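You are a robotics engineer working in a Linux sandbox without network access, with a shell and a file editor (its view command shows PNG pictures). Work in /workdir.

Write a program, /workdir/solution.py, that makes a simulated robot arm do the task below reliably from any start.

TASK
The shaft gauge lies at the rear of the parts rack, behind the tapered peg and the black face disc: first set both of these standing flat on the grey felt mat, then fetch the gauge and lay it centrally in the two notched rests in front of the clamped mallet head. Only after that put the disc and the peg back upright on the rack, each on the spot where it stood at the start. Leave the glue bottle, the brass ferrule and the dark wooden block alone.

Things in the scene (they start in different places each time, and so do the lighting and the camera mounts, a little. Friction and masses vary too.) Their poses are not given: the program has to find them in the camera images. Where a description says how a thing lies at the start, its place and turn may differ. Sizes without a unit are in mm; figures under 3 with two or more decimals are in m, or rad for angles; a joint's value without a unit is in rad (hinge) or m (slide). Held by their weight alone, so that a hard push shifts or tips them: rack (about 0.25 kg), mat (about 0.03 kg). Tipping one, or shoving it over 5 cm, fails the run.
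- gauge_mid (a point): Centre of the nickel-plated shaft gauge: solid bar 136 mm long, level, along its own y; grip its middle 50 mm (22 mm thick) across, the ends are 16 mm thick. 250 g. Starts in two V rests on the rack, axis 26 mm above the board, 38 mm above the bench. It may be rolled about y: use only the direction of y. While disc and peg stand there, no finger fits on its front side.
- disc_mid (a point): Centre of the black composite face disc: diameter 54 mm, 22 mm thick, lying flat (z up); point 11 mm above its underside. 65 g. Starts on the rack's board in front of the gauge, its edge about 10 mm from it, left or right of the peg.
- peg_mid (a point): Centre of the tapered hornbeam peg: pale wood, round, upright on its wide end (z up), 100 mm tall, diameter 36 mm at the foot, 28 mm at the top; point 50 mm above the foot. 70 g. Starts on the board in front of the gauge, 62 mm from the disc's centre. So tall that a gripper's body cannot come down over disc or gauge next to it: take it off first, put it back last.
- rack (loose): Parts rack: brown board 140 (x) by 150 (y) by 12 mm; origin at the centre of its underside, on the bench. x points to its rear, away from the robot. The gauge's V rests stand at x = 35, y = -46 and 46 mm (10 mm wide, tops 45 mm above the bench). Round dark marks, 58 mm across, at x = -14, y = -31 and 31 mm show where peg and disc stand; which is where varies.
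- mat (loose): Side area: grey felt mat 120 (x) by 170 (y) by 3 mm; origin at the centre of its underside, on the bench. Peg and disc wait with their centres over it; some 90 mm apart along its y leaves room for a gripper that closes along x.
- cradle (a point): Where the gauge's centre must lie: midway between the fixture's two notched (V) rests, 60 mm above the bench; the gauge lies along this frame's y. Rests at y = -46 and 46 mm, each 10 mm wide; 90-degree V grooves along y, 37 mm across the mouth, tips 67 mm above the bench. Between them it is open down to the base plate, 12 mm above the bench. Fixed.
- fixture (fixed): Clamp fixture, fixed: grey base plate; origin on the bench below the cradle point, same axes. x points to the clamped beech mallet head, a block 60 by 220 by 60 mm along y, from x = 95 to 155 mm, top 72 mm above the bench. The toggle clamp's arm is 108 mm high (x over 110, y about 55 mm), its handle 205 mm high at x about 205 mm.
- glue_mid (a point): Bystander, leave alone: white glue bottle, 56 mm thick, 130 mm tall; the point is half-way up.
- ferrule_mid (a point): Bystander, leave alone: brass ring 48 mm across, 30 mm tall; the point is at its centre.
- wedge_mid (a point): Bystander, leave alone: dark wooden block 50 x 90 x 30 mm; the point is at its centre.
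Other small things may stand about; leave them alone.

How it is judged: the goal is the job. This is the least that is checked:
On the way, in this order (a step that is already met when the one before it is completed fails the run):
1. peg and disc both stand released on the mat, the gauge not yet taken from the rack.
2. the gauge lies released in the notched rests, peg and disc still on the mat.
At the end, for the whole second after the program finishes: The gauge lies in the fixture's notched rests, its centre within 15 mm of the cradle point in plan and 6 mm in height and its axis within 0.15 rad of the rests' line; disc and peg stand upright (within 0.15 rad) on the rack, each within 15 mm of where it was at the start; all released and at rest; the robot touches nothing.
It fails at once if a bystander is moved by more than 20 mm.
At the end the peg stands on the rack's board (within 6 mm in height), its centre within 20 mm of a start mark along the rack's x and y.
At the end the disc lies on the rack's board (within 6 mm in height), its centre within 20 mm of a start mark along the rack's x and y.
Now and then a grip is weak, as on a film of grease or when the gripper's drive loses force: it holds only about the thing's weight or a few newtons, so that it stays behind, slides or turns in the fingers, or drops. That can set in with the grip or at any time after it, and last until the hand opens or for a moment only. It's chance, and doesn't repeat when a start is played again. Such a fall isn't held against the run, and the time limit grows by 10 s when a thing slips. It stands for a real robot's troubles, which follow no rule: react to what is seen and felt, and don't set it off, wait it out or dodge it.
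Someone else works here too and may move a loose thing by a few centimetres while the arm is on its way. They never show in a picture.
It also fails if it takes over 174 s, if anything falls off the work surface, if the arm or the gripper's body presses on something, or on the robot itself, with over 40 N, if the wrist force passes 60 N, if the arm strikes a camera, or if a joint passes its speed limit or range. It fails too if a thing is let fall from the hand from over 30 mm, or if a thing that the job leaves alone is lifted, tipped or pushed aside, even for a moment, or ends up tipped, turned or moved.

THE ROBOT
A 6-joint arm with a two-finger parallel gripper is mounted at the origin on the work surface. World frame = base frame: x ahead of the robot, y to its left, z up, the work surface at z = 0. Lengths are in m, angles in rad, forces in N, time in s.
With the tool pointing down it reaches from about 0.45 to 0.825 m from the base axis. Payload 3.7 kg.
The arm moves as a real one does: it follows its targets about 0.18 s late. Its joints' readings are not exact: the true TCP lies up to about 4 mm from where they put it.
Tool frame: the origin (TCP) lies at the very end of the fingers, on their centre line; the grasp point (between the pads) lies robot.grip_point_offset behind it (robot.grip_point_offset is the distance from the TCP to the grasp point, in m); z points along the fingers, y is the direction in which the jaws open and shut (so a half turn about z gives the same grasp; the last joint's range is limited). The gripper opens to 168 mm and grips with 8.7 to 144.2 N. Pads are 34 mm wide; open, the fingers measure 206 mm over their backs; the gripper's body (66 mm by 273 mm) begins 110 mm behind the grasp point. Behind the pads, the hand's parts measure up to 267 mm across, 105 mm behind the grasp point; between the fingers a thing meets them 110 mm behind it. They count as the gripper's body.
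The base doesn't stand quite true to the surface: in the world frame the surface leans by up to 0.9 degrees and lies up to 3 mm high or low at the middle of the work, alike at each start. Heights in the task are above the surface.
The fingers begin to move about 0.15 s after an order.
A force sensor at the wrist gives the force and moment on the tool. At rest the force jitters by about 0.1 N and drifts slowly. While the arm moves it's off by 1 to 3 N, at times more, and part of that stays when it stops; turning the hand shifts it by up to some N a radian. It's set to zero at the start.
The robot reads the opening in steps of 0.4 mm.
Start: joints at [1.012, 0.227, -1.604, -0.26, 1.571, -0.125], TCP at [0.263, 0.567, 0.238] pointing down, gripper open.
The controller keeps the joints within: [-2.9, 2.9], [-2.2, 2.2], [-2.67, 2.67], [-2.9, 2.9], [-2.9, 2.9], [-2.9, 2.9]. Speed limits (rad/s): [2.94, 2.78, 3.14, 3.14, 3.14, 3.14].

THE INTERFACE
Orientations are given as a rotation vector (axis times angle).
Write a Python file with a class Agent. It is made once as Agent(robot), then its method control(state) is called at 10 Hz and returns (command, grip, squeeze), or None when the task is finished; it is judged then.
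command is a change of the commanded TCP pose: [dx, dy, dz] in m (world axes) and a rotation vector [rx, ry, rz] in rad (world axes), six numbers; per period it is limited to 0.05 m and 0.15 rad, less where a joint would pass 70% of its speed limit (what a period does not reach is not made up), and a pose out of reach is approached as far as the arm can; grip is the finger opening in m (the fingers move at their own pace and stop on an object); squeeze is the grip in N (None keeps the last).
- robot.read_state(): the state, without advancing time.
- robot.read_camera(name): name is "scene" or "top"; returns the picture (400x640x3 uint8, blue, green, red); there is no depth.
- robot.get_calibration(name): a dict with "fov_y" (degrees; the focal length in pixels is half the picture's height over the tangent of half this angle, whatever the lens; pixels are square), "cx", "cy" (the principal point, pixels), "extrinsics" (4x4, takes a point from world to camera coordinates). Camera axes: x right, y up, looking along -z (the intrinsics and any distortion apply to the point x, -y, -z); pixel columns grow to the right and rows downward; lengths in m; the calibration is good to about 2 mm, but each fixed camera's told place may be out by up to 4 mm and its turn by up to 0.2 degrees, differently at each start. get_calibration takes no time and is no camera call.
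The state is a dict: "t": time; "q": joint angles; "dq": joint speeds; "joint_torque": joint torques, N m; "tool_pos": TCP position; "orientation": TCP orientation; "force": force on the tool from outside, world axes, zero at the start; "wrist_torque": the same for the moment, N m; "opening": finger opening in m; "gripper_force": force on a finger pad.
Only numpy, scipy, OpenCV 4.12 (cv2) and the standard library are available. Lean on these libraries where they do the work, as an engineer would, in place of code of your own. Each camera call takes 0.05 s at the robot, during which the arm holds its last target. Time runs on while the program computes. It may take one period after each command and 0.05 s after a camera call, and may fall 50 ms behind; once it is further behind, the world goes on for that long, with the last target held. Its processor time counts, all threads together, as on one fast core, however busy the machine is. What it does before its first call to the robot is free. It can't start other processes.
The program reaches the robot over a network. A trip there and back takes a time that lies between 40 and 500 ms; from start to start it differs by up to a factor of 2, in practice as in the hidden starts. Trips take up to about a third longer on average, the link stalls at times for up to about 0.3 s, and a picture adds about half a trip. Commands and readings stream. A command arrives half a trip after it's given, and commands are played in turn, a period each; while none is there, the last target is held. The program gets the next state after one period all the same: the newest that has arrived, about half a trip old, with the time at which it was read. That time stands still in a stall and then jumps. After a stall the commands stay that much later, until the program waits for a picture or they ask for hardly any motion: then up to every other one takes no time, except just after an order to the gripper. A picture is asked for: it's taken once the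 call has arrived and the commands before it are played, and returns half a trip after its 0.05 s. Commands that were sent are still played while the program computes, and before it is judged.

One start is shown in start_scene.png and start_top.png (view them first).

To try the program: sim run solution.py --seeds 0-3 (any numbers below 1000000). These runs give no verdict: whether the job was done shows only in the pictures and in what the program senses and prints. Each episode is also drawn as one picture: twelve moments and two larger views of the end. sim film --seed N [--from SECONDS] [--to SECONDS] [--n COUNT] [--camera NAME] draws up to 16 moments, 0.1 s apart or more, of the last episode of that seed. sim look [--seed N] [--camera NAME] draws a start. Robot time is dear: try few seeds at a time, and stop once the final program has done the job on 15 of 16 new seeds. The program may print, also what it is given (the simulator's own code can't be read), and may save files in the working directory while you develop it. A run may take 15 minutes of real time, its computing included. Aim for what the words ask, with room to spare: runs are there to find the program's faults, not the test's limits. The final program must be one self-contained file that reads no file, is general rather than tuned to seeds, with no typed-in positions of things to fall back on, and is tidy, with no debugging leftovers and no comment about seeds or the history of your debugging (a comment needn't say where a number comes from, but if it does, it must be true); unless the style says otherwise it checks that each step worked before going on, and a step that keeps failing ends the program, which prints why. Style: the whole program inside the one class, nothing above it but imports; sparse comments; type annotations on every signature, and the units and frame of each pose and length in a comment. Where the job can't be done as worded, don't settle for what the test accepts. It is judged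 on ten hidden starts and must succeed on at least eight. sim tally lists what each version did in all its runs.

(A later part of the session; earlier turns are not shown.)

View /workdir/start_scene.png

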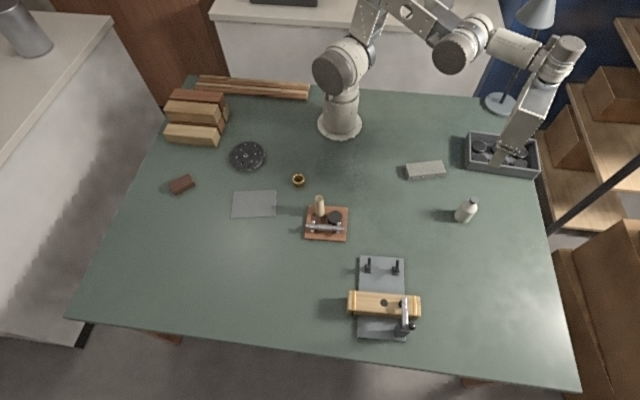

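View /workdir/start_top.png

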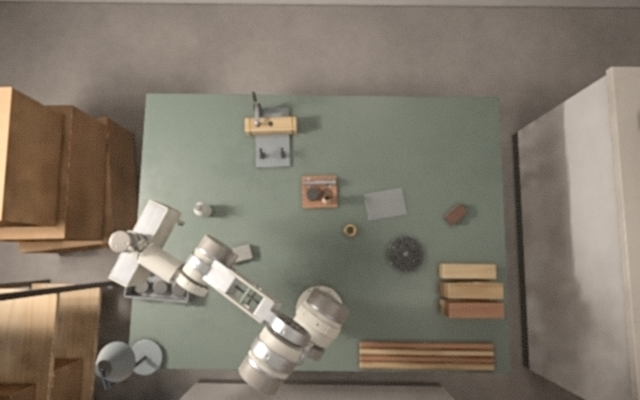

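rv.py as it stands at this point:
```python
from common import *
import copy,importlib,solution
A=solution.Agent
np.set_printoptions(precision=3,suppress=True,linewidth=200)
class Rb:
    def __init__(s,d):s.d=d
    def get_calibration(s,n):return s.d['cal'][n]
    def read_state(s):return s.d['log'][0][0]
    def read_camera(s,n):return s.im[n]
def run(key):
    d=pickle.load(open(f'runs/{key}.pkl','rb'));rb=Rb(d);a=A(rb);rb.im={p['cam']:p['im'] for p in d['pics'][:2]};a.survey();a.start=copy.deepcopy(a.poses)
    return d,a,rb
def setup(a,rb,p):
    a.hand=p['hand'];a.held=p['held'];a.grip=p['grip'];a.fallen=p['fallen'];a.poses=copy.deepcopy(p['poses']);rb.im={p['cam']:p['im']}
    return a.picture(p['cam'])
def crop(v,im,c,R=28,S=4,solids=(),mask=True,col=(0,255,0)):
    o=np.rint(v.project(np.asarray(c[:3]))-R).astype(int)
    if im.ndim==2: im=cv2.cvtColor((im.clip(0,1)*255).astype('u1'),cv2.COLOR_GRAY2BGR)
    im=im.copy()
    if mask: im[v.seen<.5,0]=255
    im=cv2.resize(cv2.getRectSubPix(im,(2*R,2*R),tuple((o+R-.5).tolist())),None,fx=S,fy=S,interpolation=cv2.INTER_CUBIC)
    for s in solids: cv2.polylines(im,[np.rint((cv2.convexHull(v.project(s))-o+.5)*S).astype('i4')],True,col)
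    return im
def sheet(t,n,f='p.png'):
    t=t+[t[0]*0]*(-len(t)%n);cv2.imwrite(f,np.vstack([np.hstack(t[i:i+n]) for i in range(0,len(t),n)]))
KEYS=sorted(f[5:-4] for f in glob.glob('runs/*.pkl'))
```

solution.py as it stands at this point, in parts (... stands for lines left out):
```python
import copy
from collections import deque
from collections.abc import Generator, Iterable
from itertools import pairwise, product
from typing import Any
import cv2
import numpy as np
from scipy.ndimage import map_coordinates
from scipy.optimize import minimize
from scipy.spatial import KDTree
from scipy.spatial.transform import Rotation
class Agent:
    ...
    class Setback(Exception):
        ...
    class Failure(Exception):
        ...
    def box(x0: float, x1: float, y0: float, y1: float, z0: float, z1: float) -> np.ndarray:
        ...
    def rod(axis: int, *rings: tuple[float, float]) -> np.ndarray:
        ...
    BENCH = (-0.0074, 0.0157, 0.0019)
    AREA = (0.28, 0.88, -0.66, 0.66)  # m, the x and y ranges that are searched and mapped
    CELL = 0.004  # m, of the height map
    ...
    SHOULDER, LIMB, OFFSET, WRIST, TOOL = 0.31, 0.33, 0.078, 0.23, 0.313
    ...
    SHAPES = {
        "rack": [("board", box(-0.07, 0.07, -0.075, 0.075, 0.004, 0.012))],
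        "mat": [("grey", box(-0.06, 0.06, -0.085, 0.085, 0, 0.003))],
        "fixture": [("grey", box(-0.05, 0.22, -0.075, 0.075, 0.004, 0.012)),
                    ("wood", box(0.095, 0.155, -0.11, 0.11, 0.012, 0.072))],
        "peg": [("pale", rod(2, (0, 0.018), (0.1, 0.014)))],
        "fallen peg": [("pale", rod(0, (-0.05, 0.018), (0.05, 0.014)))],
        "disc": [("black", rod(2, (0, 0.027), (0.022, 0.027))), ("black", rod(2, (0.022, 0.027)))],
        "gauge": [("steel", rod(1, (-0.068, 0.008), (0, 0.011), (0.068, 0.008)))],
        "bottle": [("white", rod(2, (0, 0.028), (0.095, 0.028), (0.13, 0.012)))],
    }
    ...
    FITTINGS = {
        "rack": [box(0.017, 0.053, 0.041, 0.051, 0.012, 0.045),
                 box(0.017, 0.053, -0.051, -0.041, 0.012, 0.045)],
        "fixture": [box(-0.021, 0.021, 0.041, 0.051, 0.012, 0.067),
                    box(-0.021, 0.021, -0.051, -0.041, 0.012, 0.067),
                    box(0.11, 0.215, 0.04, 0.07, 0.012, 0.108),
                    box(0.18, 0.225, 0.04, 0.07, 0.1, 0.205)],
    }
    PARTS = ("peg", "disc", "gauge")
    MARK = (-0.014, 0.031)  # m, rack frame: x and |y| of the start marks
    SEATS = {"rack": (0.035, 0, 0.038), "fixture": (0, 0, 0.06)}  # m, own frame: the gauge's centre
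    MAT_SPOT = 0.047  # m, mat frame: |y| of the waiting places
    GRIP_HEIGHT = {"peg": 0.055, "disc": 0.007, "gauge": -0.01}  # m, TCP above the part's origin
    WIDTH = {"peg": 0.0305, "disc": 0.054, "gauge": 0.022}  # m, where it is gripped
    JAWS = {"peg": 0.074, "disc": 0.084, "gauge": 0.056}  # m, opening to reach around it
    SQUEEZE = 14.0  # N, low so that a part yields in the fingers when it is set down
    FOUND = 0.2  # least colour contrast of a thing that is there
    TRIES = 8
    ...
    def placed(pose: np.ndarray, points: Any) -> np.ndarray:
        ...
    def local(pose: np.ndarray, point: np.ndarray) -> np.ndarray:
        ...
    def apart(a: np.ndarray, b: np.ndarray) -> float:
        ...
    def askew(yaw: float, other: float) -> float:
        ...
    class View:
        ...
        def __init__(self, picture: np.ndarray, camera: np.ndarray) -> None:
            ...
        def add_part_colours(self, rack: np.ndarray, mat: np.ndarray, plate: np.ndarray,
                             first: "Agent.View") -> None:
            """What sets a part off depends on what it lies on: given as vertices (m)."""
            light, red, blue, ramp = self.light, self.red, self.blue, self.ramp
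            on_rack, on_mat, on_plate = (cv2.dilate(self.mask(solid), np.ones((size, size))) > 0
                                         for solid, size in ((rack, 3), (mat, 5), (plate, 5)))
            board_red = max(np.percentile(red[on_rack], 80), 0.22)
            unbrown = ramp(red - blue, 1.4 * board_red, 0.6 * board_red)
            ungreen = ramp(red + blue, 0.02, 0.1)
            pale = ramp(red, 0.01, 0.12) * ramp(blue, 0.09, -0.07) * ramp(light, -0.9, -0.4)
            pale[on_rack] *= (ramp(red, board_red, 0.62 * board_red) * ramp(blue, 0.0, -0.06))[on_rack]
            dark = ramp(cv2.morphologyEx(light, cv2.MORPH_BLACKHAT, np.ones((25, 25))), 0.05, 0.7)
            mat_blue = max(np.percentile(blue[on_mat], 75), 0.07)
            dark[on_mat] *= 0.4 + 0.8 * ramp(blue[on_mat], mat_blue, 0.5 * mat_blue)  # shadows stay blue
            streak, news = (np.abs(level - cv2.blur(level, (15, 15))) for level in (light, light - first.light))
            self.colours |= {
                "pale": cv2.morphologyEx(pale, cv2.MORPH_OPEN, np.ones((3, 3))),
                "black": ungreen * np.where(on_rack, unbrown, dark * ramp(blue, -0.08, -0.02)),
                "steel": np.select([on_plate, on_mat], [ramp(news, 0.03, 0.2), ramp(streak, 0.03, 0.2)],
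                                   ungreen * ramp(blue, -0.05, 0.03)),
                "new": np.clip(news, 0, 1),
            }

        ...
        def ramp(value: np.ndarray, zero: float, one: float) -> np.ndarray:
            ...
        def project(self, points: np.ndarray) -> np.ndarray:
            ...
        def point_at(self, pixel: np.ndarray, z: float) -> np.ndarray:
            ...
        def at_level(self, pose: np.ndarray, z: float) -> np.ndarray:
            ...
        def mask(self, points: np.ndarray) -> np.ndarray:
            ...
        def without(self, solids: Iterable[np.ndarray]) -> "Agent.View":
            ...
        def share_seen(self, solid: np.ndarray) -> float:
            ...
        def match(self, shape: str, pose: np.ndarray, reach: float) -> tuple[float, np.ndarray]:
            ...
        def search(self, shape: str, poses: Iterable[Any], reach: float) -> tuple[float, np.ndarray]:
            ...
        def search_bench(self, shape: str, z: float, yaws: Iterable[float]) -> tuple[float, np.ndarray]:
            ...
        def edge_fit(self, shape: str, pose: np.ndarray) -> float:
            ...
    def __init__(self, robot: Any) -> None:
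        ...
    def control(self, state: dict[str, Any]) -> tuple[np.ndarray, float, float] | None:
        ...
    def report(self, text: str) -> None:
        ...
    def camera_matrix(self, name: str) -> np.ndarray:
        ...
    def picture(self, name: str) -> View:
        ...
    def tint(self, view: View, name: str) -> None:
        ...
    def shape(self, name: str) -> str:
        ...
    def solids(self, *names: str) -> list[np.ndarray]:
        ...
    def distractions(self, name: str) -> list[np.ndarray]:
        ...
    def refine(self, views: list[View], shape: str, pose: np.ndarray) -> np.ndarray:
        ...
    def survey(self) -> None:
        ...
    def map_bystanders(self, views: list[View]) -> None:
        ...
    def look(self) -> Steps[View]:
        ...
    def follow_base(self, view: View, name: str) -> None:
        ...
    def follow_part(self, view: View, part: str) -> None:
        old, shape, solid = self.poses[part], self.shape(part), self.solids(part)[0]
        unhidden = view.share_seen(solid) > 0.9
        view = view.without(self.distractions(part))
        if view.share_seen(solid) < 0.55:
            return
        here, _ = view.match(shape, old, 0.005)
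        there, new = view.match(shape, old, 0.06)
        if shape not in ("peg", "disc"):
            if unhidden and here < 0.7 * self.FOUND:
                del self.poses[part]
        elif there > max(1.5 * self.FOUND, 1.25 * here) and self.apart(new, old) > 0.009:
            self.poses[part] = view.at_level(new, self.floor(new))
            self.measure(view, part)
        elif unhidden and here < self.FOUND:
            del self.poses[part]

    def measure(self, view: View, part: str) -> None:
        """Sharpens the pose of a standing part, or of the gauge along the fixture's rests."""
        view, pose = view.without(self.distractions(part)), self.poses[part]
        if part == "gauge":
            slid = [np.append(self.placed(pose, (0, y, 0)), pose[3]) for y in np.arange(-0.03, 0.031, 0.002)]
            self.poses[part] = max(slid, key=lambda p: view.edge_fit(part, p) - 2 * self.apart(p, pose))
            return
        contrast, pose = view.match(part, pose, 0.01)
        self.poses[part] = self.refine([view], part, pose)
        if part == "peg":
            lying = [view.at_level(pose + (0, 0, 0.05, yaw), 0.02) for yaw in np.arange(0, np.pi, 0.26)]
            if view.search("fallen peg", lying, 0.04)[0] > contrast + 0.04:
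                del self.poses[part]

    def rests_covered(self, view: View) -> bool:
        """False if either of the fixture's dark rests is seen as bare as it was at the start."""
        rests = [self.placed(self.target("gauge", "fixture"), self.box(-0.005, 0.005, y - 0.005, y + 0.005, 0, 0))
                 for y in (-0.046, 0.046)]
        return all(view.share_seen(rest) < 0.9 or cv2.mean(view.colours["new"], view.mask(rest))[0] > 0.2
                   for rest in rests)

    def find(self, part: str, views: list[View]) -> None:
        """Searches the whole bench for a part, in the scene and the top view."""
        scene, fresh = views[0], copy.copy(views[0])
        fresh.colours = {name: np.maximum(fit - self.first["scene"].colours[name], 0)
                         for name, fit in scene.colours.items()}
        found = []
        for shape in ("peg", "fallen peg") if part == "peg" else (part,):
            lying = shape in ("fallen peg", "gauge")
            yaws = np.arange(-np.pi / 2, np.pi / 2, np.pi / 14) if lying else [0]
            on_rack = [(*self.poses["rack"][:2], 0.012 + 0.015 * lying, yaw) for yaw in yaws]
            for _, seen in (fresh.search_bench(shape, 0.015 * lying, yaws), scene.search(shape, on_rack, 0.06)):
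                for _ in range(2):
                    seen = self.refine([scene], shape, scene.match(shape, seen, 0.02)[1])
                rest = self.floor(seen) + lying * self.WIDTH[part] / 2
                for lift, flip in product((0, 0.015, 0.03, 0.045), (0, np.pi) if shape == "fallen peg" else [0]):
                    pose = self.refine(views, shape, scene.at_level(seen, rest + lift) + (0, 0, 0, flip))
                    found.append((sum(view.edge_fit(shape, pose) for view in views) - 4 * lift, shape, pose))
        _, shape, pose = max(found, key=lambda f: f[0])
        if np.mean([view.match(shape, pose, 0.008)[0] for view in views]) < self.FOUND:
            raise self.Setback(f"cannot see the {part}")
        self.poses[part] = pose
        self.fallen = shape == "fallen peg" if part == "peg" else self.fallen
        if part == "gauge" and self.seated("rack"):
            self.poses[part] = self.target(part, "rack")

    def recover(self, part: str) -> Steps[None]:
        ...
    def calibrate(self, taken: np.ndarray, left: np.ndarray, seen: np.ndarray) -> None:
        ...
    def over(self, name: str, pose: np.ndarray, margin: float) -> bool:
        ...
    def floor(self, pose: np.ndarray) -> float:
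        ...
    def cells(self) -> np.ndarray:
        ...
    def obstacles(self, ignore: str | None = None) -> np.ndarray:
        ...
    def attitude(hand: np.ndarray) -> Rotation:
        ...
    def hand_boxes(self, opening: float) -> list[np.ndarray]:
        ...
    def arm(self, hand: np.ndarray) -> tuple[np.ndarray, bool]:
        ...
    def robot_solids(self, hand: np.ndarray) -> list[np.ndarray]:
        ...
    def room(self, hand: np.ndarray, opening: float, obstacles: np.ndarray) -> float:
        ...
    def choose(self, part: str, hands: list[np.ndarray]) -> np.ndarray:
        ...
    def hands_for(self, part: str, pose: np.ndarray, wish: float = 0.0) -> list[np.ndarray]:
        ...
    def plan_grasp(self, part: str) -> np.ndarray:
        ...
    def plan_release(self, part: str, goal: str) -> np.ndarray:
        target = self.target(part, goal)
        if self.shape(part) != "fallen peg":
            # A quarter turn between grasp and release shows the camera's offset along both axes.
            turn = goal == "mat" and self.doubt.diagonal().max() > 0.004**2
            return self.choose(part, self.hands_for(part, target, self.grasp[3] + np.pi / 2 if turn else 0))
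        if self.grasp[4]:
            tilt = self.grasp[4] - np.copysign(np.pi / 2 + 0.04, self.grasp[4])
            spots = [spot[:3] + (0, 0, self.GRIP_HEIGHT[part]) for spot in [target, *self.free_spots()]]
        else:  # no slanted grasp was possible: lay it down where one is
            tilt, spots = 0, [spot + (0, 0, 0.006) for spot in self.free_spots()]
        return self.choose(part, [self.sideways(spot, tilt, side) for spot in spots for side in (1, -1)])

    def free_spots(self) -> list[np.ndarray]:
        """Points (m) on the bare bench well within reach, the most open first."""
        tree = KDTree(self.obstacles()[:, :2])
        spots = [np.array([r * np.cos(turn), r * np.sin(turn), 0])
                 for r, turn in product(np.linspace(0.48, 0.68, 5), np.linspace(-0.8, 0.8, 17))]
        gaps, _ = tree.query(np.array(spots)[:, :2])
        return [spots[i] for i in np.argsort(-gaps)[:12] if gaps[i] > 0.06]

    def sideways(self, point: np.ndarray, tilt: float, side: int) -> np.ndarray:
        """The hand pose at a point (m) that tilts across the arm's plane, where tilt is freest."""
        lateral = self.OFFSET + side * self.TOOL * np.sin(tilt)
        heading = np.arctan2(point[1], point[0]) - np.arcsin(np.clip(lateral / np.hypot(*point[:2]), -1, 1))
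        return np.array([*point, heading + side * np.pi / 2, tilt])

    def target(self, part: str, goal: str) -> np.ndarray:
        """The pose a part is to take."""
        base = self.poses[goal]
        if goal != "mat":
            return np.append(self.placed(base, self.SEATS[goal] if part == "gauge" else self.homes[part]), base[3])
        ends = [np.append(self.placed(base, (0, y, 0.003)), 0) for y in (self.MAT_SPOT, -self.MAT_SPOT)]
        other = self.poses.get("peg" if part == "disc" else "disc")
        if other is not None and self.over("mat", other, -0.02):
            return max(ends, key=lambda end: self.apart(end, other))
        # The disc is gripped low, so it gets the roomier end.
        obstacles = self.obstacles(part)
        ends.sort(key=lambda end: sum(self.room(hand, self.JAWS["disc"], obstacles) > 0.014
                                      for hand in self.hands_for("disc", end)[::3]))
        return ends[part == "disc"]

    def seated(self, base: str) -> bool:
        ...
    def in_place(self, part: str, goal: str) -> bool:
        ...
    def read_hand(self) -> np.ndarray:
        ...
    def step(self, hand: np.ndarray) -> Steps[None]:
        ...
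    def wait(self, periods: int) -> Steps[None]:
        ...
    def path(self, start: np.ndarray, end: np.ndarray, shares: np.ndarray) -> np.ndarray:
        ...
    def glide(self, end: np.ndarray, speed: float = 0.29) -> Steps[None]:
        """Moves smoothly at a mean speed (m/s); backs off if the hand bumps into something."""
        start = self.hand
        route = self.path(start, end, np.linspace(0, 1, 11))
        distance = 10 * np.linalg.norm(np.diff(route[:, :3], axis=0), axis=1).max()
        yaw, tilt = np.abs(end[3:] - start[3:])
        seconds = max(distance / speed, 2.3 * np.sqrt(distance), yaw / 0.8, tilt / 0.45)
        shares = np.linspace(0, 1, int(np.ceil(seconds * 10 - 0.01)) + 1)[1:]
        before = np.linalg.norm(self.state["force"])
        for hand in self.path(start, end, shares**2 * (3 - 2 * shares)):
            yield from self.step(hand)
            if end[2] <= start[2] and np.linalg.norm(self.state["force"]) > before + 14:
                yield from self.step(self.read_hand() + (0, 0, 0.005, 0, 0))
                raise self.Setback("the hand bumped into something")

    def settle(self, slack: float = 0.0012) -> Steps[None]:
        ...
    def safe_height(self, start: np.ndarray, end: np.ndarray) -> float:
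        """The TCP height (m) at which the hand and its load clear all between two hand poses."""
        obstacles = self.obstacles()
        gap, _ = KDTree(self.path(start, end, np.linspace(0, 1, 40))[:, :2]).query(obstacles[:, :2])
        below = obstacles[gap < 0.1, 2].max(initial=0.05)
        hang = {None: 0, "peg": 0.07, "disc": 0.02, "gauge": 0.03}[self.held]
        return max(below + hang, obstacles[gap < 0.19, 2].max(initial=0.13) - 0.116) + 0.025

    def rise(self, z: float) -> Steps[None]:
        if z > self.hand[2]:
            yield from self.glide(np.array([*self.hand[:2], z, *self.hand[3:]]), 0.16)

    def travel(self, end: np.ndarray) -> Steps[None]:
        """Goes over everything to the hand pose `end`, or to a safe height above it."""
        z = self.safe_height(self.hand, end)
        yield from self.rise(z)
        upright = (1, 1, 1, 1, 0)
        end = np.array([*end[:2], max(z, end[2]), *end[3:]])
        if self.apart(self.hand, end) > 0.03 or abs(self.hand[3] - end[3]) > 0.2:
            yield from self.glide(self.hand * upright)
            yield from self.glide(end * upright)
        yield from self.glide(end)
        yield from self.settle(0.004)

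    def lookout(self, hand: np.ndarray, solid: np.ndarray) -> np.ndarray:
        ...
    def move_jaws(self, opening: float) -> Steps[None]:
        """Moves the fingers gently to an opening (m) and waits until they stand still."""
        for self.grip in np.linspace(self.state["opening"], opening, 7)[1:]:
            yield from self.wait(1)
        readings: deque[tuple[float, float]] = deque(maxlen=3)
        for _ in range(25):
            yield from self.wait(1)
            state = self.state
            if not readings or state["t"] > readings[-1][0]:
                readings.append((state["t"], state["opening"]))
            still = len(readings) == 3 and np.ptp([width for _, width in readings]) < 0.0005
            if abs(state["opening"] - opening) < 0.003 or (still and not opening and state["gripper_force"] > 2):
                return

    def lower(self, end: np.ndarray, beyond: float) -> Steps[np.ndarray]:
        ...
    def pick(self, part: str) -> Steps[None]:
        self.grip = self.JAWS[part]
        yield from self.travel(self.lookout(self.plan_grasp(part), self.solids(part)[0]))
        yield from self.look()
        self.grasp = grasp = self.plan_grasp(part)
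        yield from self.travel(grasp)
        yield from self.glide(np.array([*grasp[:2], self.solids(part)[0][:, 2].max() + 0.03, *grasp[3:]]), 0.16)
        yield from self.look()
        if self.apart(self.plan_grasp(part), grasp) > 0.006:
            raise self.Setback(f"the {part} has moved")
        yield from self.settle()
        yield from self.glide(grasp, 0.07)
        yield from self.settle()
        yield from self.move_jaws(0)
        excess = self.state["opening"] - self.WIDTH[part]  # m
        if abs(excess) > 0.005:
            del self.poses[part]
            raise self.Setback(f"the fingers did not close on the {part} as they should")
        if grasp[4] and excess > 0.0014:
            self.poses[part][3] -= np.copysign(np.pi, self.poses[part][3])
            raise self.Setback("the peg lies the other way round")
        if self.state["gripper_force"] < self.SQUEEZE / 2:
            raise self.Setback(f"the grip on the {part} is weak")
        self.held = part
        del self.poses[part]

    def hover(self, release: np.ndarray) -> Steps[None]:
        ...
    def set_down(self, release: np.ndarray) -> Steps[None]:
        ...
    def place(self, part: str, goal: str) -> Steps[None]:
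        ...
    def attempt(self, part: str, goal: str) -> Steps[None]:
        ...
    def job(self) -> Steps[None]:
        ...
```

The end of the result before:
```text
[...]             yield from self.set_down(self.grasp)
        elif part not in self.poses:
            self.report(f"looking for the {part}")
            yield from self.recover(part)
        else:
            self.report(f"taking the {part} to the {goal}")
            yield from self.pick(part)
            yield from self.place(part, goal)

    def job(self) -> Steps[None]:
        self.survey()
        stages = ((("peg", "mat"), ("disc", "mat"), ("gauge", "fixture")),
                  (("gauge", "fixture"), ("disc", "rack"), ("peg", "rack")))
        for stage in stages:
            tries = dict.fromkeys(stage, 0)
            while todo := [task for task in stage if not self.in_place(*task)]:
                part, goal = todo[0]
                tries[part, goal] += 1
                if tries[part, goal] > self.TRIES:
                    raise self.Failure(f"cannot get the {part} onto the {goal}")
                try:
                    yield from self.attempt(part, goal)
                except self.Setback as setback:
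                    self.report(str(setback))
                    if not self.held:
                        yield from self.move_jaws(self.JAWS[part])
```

```bash
cd /workdir; python3 - <<'E'
exec(open('ed.py').read())
between("        if self.grasp[4]:\n            tilt","    def sideways(",'''        if self.grasp[4]:
            tilt = self.grasp[4] - np.copysign(np.pi / 2 + 0.04, self.grasp[4])
            spots = [spot[:3] + (0, 0, self.GRIP_HEIGHT[part]) for spot in [target, *self.free_spots()]]
            return self.choose(part, [self.sideways(spot, tilt, side) for spot in spots for side in (1, -1)])
        # No slanted grasp was possible, so the peg is laid down where one is.
        obstacles = self.obstacles()
        hands = [self.sideways(spot + (0, 0, 0.006), 0, 1) for spot in self.free_spots()]
        hands.sort(key=lambda hand: -min(self.room(hand + (0, 0, 0.01, 0, tilt), self.JAWS[part], obstacles)
                                         for tilt in (-0.6, 0.6)))
        return self.choose(part, hands)

    def free_spots(self) -> list[np.ndarray]:
        """Points (m) on the bench well within reach, the most open first."""
        spots = np.array([(r * np.cos(turn), r * np.sin(turn), 0)
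                          for r, turn in product(np.linspace(0.52, 0.68, 5), np.linspace(-0.7, 0.7, 15))])
        gaps, _ = KDTree(self.obstacles()[:, :2]).query(spots[:, :2])
        return list(spots[np.argsort(-gaps)[:12]])

''')
rep('''        if shape not in ("peg", "disc"):
            if unhidden and here < 0.7 * self.FOUND:
                del self.poses[part]
        elif there > max(1.5 * self.FOUND, 1.25 * here) and self.apart(new, old) > 0.009:
            self.poses[part] = view.at_level(new, self.floor(new))
            self.measure(view, part)
        elif unhidden and here < self.FOUND:
            del self.poses[part]
''','''        moved = there > max(1.5 * self.FOUND, 1.25 * here) and self.apart(new, old) > 0.009
        if moved and shape in ("peg", "disc"):
            self.poses[part] = view.at_level(new, self.floor(new))
            self.measure(view, part)
        elif unhidden and (here < 0.7 * self.FOUND or (moved and not (part == "gauge" and self.seated("rack")))):
            del self.poses[part]
''')
rep("below = obstacles[gap < 0.1, 2].max(initial=0.05)","below = obstacles[gap < 0.1, 2].max(initial=0.05 if self.held else 0.112)")
save()
E
python3 - <<'E'
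from rv import *
for k,t0,t1 in(('57939',40.3,42.3),('97882',61.2,63)):
  d=pickle.load(open(f'runs/{k}.pkl','rb'))
  for st,h,g,held in d['log']:
    if t0<st['t']<t1: print(round(st['t'],1),st['tool_pos'][2].round(3),st['force'].round(1),round(st['opening'],4),round(st['gripper_force'],1),held)
E
awk 'length>110' solution.py | wc -l; sed -n 225,400p solution.py
```

```text
40.4 0.032 [ 1.6 -0.6 -0.6] 0.0561 0.0 None
40.5 0.028 [ 0.9 -0.5 -0.5] 0.0561 0.0 None
40.6 0.028 [1.3 0.  0.1] 0.0561 0.0 None
40.7 0.028 [ 1.2 -0.3  0.7] 0.0561 0.0 None
40.8 0.029 [ 0.8 -0.3  0.7] 0.0509 0.0 None
40.9 0.028 [ 0.7 -0.3  0.3] 0.0415 0.0 None
41.0 0.028 [ 0.9 -0.3 -0.1] 0.0329 0.0 None
41.1 0.028 [ 0.9 -0.2  0.3] 0.0236 0.0 None
41.2 0.028 [-0.3  0.1  2.5] 0.0217 18.0 None
41.3 0.028 [ 0.5 -0.5  1.6] 0.0217 18.0 None
41.4 0.028 [ 0.1 -0.4  1.8] 0.0217 18.0 gauge
41.5 0.028 [ 0.4 -0.4  2. ] 0.0217 18.0 gauge
41.6 0.028 [ 2.9 -1.3  0.9] 0.0217 18.0 gauge
41.7 0.029 [ 1.7 -1.2 -4.2] 0.0217 18.0 gauge
41.8 0.036 [ 0.7 -1.3 -2.9] 0.0217 17.8 gauge
41.9 0.049 [ 1.3 -0.8 -0.7] 0.006 0.0 None
42.0 0.067 [ 1.5 -0.4  0.1] 0.0007 0.0 None
42.1 0.085 [1.5 0.3 3.5] 0.0004 0.0 None
42.2 0.095 [ 1.2 -0.4  2.9] 0.0056 0.0 None
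42.3 0.095 [ 1.3 -0.  -0. ] 0.018 0.0 None
61.3 0.032 [-0.9  0.  -0.1] 0.0561 0.0 None
61.4 0.032 [-0.6  0.   0.2] 0.0561 0.0 None
61.5 0.032 [-0.4  0.   0. ] 0.0561 0.0 None
61.6 0.032 [-0.3 -0.1  0.2] 0.0542 0.0 None
61.7 0.032 [-0.6 -0.   0.2] 0.0467 0.0 None
61.8 0.032 [-0.3 -0.3  0. ] 0.0378 0.0 None
61.9 0.032 [-0.1 -0.   0.1] 0.0273 0.0 None
62.0 0.032 [-0.6 -0.3  0.4] 0.0217 18.0 None
62.1 0.032 [-0.5 -0.3  0.5] 0.0217 18.0 None
62.2 0.032 [-0.6 -0.2  0.6] 0.0217 14.0 gauge
62.3 0.032 [-0.4 -0.6  0.6] 0.0217 13.8 gauge
62.4 0.032 [-0.6 -0.4  0.8] 0.0217 13.8 gauge
62.5 0.032 [ 0.9  0.2 -2. ] 0.0217 13.8 gauge
62.6 0.037 [-1.   0.2 -5.1] 0.0217 13.8 gauge
62.7 0.051 [-1.2 -0.8 -2.1] 0.0082 0.0 None
62.7 0.053 [-0.2 -0.8 -1. ] 0.0071 0.0 None
62.9 0.09 [-0.5  0.9  0.3] 0.0004 0.0 None
63.0 0.106 [-0.1  0.3  3.3] 0.0004 0.0 None
10
                step = (fit[0] + fit[1] - fit[2] - fit[3]) / 2
                step += 0.2 * np.tanh(np.abs(light[1] - light[2]) / 0.3)
                total += (step * seen.min(axis=0)).mean(axis=1) @ length / length.sum()
            return total

    def __init__(self, robot: Any) -> None:
        self.robot = robot
        self.state = robot.read_state()
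        self.lean = Rotation.from_rotvec([self.BENCH[2], -self.BENCH[1], 0])
        self.origin = np.array([0, 0, self.BENCH[0]])  # m, world frame: the bench frame's origin
        self.doubt = np.eye(2) * 0.005**2  # m^2, covariance of that origin's x and y
        self.cameras = {name: self.camera_matrix(name) for name in ("scene", "top")}
        self.first: dict[str, Agent.View] = {}
        self.poses: dict[str, np.ndarray] = {}  # things whose place is known
        self.homes: dict[str, np.ndarray] = {}  # m, rack frame
        self.clutter = np.zeros(0)  # m, height map of the things without a model
        self.fallen = False
        self.held: str | None = None
        self.grip = self.state["opening"]  # m, commanded
        self.hand = self.read_hand()  # the commanded hand pose
        self.parking = self.grasp = self.hand.copy()
        self.steps = self.job()

    def control(self, state: dict[str, Any]) -> tuple[np.ndarray, float, float] | None:
        self.state = state
        try:
            return next(self.steps), self.grip, self.SQUEEZE
        except StopIteration:
            self.report("done")
        except self.Failure as failure:
            self.report(f"stopped: {failure}")
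        return None

    def report(self, text: str) -> None:
        print(f"{self.state['t']:.1f} s: {text}")

    # Seeing

    def camera_matrix(self, name: str) -> np.ndarray:
        calibration = self.robot.get_calibration(name)
        focal = 200 / np.tan(np.radians(calibration["fov_y"]) / 2)
        lens = np.array([[focal, 0, -calibration["cx"]], [0, -focal, -calibration["cy"]], [0, 0, -1]])
        to_world = np.vstack([np.c_[self.lean.as_matrix(), self.origin], (0, 0, 0, 1)])
        return lens @ np.asarray(calibration["extrinsics"])[:3] @ to_world

    def picture(self, name: str) -> View:
        view = self.View(self.robot.read_camera(name), self.cameras[name])
        return view.without(self.robot_solids(self.hand))

    def tint(self, view: View, name: str) -> None:
        view.add_part_colours(*(self.solids(base)[0] for base in ("rack", "mat", "fixture")), self.first[name])

    def shape(self, name: str) -> str:
        return "fallen peg" if name == "peg" and self.fallen else name

    def solids(self, *names: str) -> list[np.ndarray]:
        """Vertices (m) of those of the named things whose place is known."""
        return [self.placed(self.poses[name], vertices) for name in names if name in self.poses
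                for vertices in [v for _, v in self.SHAPES[self.shape(name)]] + self.FITTINGS.get(name, [])]

    def distractions(self, name: str) -> list[np.ndarray]:
        """Solids that could cover the named thing or be taken for it."""
        if name not in self.PARTS:
            return self.solids("fixture", "peg")
        others = self.solids(*(part for part in self.PARTS if part != name)) + self.solids("fixture")[1:]
        return others + (self.solids("rack")[1:] if name != "peg" else [])

    def refine(self, views: list[View], shape: str, pose: np.ndarray) -> np.ndarray:
        """Fits a pose's place in plan, and its yaw unless the thing is round, to the edges."""
        axes = np.diag([0.003, 0.003, 0, 0.05])[[0, 1] if shape in ("peg", "disc") else [0, 1, 3]]
        simplex = np.vstack([np.zeros(len(axes)), np.eye(len(axes))])
        best = minimize(lambda x: -sum(view.edge_fit(shape, pose + x @ axes) for view in views),
                        simplex[0], method="Nelder-Mead",
                        options={"initial_simplex": simplex, "xatol": 0.08, "fatol": 0.002, "maxfev": 90})
        return pose + best.x @ axes

    def survey(self) -> None:
        """Finds everything at the start and brings the two cameras into agreement."""
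        scene, top = self.picture("scene"), self.picture("top")
        gaps = []
        for name in ("fixture", "rack", "mat"):
            known = self.solids(*self.poses)
            view, other = scene.without(known), top.without(known)
            contrast, pose = view.search_bench(name, 0, np.linspace(-0.6, 0.6, 7))
            if contrast < self.FOUND:
                raise self.Failure(f"cannot find the {name}")
            self.poses[name] = pose = self.refine([view], name, pose)
            second = self.refine([other], name, other.match(name, pose, 0.02)[1])
            gaps.append(second[:3] - pose[:3])
            pose[3] = (2 * pose[3] + second[3]) / 3
        gap = np.median(gaps, axis=0)  # m
        self.origin += 0.4 * gap
        self.cameras["top"][:, 3] += self.cameras["top"][:, :3] @ gap
        self.first = {"scene": scene, "top": top}
        for name, view in self.first.items():
            self.tint(view, name)

        rack = self.poses["rack"]
        self.poses["gauge"] = self.target("gauge", "rack")
        marks = [np.append(self.placed(rack, (self.MARK[0], y, 0.012)), 0)
                 for y in (self.MARK[1], -self.MARK[1])]
        for part in ("peg", "disc"):
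            view = scene.without(self.distractions(part) if part == "disc" else [])
            contrast, pose = view.search(part, marks, 0.025)
            if contrast < self.FOUND:
                raise self.Failure(f"cannot find the {part} on the rack")
            self.poses[part] = self.refine([view], part, pose)
            home = self.local(rack, self.poses[part])
            # A part that starts at the very rim of its mark goes back a little further in.
            mark = np.array([self.MARK[0], np.copysign(self.MARK[1], home[1]), 0.012])
            self.homes[part] = mark + np.clip(home - mark, -0.013, 0.013)
        self.map_bystanders([scene, top])

    def map_bystanders(self, views: list[View]) -> None:
        self.poses.pop("bottle", None)
        views = [view.without(self.solids(*self.poses)) for view in views]
        contrast, pose = max((view.search_bench("bottle", 0, [0]) for view in views), key=lambda m: m[0])
        if contrast > self.FOUND:
            self.poses["bottle"] = pose
        cells = self.cells()
        tinted = [cv2.remap(np.hypot(view.red, view.blue) * view.seen, view.project(cells + (0, 0, 0.015)),
                            None, cv2.INTER_LINEAR) > 0.08 for view in views]
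        both = np.logical_and(*tinted).astype(np.float32)
        self.clutter = 0.035 * cv2.morphologyEx(both, cv2.MORPH_OPEN, np.ones((4, 4)))

    def look(self) -> Steps[View]:
        """Follows the loose things; a part that is not seen where it should be counts as lost."""
        yield from self.settle(0.006)
        view = self.picture("scene")
        for name in ("rack", "mat"):
            self.follow_base(view, name)
        self.tint(view, "scene")
        for part in self.PARTS:
            if part == "gauge" and self.seated("fixture"):
                if not self.rests_covered(view):
                    del self.poses[part]
            elif part in self.poses:
                self.follow_part(view, part)
        return view

    def follow_base(self, view: View, name: str) -> None:
        old = self.poses[name]
        solid = self.solids(name)[0]
        gain = 1.04 if view.share_seen(solid) > 0.995 else 1.4
        view = view.without(self.distractions(name))
        if view.share_seen(solid) < 0.3:
            return
        contrast, new = view.search(name, [old + (0, 0, 0, turn) for turn in (0, -0.2, 0.2)], 0.06)
        new = self.refine([view], name, new)
        if contrast < self.FOUND or view.edge_fit(name, new) < gain * view.edge_fit(name, old):
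            return
        for part in self.PARTS:
            if (pose := self.poses.get(part)) is not None and self.over(name, pose, 0):
                self.poses[part] = np.append(self.placed(new, self.local(old, pose)), pose[3] + new[3] - old[3])
        self.poses[name] = new

    def follow_part(self, view: View, part: str) -> None:
        old, shape, solid = self.poses[part], self.shape(part), self.solids(part)[0]
        unhidden = view.share_seen(solid) > 0.9
        view = view.without(self.distractions(part))
        if view.share_seen(solid) < 0.55:
            return
        here, _ = view.match(shape, old, 0.005)
        there, new = view.match(shape, old, 0.06)
        moved = there > max(1.5 * self.FOUND, 1.25 * here) and self.apart(new, old) > 0.009
        if moved and shape in ("peg", "disc"):
            self.poses[part] = view.at_level(new, self.floor(new))
            self.measure(view, part)
        elif unhidden and (here < 0.7 * self.FOUND or (moved and not (part == "gauge" and self.seated("rack")))):
            del self.poses[part]

    def measure(self, view: View, part: str) -> None:
        """Sharpens the pose of a standing part, or of the gauge along the fixture's rests."""
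        view, pose = view.without(self.distractions(part)), self.poses[part]
        if part == "gauge":
            slid = [np.append(self.placed(pose, (0, y, 0)), pose[3]) for y in np.arange(-0.03, 0.031, 0.002)]
```

```bash
cd /workdir; python3 - <<'E'
exec(open('ed.py').read())
rep('''        contrast, pose = max((view.search_bench("bottle", 0, [0]) for view in views), key=lambda m: m[0])
        if contrast > self.FOUND:
            self.poses["bottle"] = pose
''','''        for view in views:
            contrast, pose = view.search_bench("bottle", 0, [0])
            if contrast > 1.2 * self.FOUND:
                self.poses["bottle"] = pose
                break
''')
rep("view.search(part, marks, 0.025)","view.search(part, marks, 0.028)")
rep('''            streak, news = (np.abs(level - cv2.blur(level, (15, 15))) for level in (light, light - first.light))
''','''            streak, news = (np.abs(level - cv2.blur(level, (15, 15)))
                            for level in (light, light - first.light))
''')
rep('''"""What sets a part off depends on what it lies on: given as vertices (m)."""''','''"""Adds the parts' maps, which differ over rack, mat and plate (vertices, m)."""''')
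rep('''        view.add_part_colours(*(self.solids(base)[0] for base in ("rack", "mat", "fixture")), self.first[name])
''','''        bases = [self.solids(base)[0] for base in ("rack", "mat", "fixture")]
        view.add_part_colours(*bases, self.first[name])
''')
rep('''                self.poses[part] = np.append(self.placed(new, self.local(old, pose)), pose[3] + new[3] - old[3])
''','''                yaw = pose[3] + new[3] - old[3]
                self.poses[part] = np.append(self.placed(new, self.local(old, pose)), yaw)
''')
rep('''        moved = there > max(1.5 * self.FOUND, 1.25 * here) and self.apart(new, old) > 0.009
''','''        moved = (there > max(1.5 * self.FOUND, 1.25 * here) and self.apart(new, old) > 0.009
                 and not (part == "gauge" and self.seated("rack")))
''')
rep('''(here < 0.7 * self.FOUND or (moved and not (part == "gauge" and self.seated("rack"))))''','''(moved or here < 0.7 * self.FOUND)''')
rep('''        rests = [self.placed(self.target("gauge", "fixture"), self.box(-0.005, 0.005, y - 0.005, y + 0.005, 0, 0))
                 for y in (-0.046, 0.046)]
''','''        cradle, patch = self.target("gauge", "fixture"), 0.005 * self.box(-1, 1, -1, 1, 0, 0)
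        rests = [self.placed(cradle, patch + (0, y, 0)) for y in (-0.046, 0.046)]
''')
between("            on_rack = [(*","                rest = self.floor",'''            flips = (0, np.pi) if shape == "fallen peg" else [0]
            z = 0.015 * lying
            on_rack = [(*self.poses["rack"][:2], 0.012 + z, yaw) for yaw in yaws]
            for _, seen in (fresh.search_bench(shape, z, yaws), scene.search(shape, on_rack, 0.06)):
                for _ in range(2):
                    seen = self.refine([scene], shape, scene.match(shape, seen, 0.02)[1])
''')
rep('''                for lift, flip in product((0, 0.015, 0.03, 0.045), (0, np.pi) if shape == "fallen peg" else [0]):
''','''                for lift, flip in product((0, 0.015, 0.03, 0.045), flips):  # m, it may lie on something
''')
rep('''            return np.append(self.placed(base, self.SEATS[goal] if part == "gauge" else self.homes[part]), base[3])
''','''            spot = self.SEATS[goal] if part == "gauge" else self.homes[part]
            return np.append(self.placed(base, spot), base[3])
''')
rep('''            if abs(state["opening"] - opening) < 0.003 or (still and not opening and state["gripper_force"] > 2):
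''','''            gripping = still and opening == 0 and state["gripper_force"] > 2
            if gripping or abs(state["opening"] - opening) < 0.003:
''')
rep('''        yield from self.glide(np.array([*grasp[:2], self.solids(part)[0][:, 2].max() + 0.03, *grasp[3:]]), 0.16)
''','''        top = self.solids(part)[0][:, 2].max()  # m
        yield from self.glide(np.array([*grasp[:2], top + 0.03, *grasp[3:]]), 0.16)
''')
rep('''        self.fallen = shape == "fallen peg" if part == "peg" else self.fallen
''','''        if part == "peg":
            self.fallen = shape == "fallen peg"
''')
rep('''        self.fallen = False
        self.held''','''        self.fallen = False  # whether the peg lies on its side
        self.held''')
rep('''        self.parking = self.grasp = self.hand.copy()
''','''        self.parking = self.hand.copy()  # a hand pose clear of the work area
        self.grasp = self.hand.copy()  # the hand pose of the latest grasp
''')
rep('''        self.first: dict[str, Agent.View] = {}
''','''        self.first: dict[str, Agent.View] = {}  # the views at the start
''')
rep('''    def rise(self, z: float) -> Steps[None]:
        if z > self.hand[2]:
            yield from self.glide(np.array([*self.hand[:2], z, *self.hand[3:]]), 0.16)

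''','')
rep('''        yield from self.rise(z)
''','''        if z > self.hand[2]:
            yield from self.glide(np.array([*self.hand[:2], z, *self.hand[3:]]), 0.16)
''')
rep('''        hang = {None: 0, "peg": 0.07, "disc": 0.02, "gauge": 0.03}[self.held]
''','''        hang = {None: 0, "peg": 0.07, "disc": 0.02, "gauge": 0.03}[self.held]  # m, below the TCP
''')
rep('''        seconds = max(distance / speed,''','''        # The peak rates stay under the controller's limits per period.
        seconds = max(distance / speed,''')
save()
E
awk 'length>110' solution.py; python3 -m pyflakes solution.py 2>&1 | head; sim run solution.py --seeds 100-107
```

```text
seed 100: ran (81.98 s, 1.3 s of it while the program computed)
  peaks (forces smoothed over 0.04 s; joint_speed as a share of its limit): {'wrist_N': 18.04, 'joint_speed': 0.53}
  printed:
    0.0 s: taking the peg to the mat
    20.3 s: taking the disc to the mat
    35.1 s: taking the gauge to the fixture
    50.5 s: taking the disc to the rack
    65.8 s: taking the peg to the rack
    80.4 s: done
seed 101: ran (82.14 s, 1.43 s of it while the program computed)
  peaks (forces smoothed over 0.04 s; joint_speed as a share of its limit): {'wrist_N': 17.92, 'joint_speed': 0.55}
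  printed:
    0.0 s: taking the peg to the mat
    19.1 s: taking the disc to the mat
    34.6 s: taking the gauge to the fixture
    50.3 s: taking the disc to the rack
    66.2 s: taking the peg to the rack
    80.6 s: done
seed 102: ran (98.41 s, 1.62 s of it while the program computed)
  peaks (forces smoothed over 0.04 s; joint_speed as a share of its limit): {'wrist_N': 15.75, 'joint_speed': 0.52}; upsets: ['mat was moved 26 mm at 3.8 s']
  printed:
    0.0 s: taking the peg to the mat
    21.9 s: taking the disc to the mat
    36.8 s: taking the gauge to the fixture
    43.6 s: the gauge slipped from the fingers
    44.5 s: looking for the gauge
    49.0 s: found the gauge at [ 0.526 -0.246  0.038  0.052]
    49.0 s: taking the gauge to the fixture
    68.2 s: taking the disc to the rack
    82.9 s: taking the peg to the rack
    96.8 s: done
seed 103: ran (83.8 s, 1.42 s of it while the program computed)
  peaks (forces smoothed over 0.04 s; joint_speed as a share of its limit): {'wrist_N': 21.16, 'joint_speed': 0.52}; upsets: ['mat was moved 18 mm at 3.0 s']
  printed:
    0.0 s: taking the peg to the mat
    20.3 s: taking the disc to the mat
    35.2 s: taking the gauge to the fixture
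    52.9 s: taking the disc to the rack
    67.9 s: taking the peg to the rack
    82.3 s: done
seed 104: ran (82.42 s, 1.43 s of it while the program computed)
  peaks (forces smoothed over 0.04 s; joint_speed as a share of its limit): {'wrist_N': 14.18, 'joint_speed': 0.51}
  printed:
    0.0 s: taking the peg to the mat
    20.3 s: taking the disc to the mat
    35.9 s: taking the gauge to the fixture
    51.8 s: taking the disc to the rack
    66.2 s: taking the peg to the rack
    80.8 s: done
seed 105: ran (109.9 s, 1.52 s of it while the program computed)
  peaks (forces smoothed over 0.04 s; joint_speed as a share of its limit): {'wrist_N': 13.63, 'joint_speed': 0.47}; upsets: ['mat was moved 29 mm at 18.5 s']
  printed:
    0.0 s: taking the peg to the mat
    28.7 s: taking the disc to the mat
    50.3 s: taking the gauge to the fixture
    67.4 s: taking the disc to the rack
    85.7 s: taking the peg to the rack
    108.3 s: done
seed 106: ran (83.01 s, 1.45 s of it while the program computed)
  peaks (forces smoothed over 0.04 s; joint_speed as a share of its limit): {'wrist_N': 18.31, 'joint_speed': 0.55}
  printed:
    0.0 s: taking the peg to the mat
    20.9 s: taking the disc to the mat
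    36.7 s: taking the gauge to the fixture
    51.8 s: taking the disc to the rack
    67.6 s: taking the peg to the rack
    81.5 s: done
seed 107: ran (81.75 s, 1.47 s of it while the program computed)
  peaks (forces smoothed over 0.04 s; joint_speed as a share of its limit): {'wrist_N': 15.5, 'joint_speed': 0.53}
  printed:
    0.0 s: taking the peg to the mat
    20.7 s: taking the disc to the mat
    36.9 s: taking the gauge to the fixture
    51.5 s: taking the disc to the rack
    66.8 s: taking the peg to the rack
    80.2 s: done
seed 100 drawn, picture: /workdir/pics/film_51_100.png
seed 101 drawn, picture: /workdir/pics/film_51_101.png
seed 102 drawn, picture: /workdir/pics/film_51_102.png
seed 103 drawn, picture: /workdir/pics/film_51_103.png
seed 104 drawn, picture: /workdir/pics/film_51_104.png
seed 105 drawn, picture: /workdir/pics/film_51_105.png
seed 106 drawn, picture: /workdir/pics/film_51_106.png
seed 107 drawn, picture: /workdir/pics/film_51_107.png
8 run
```

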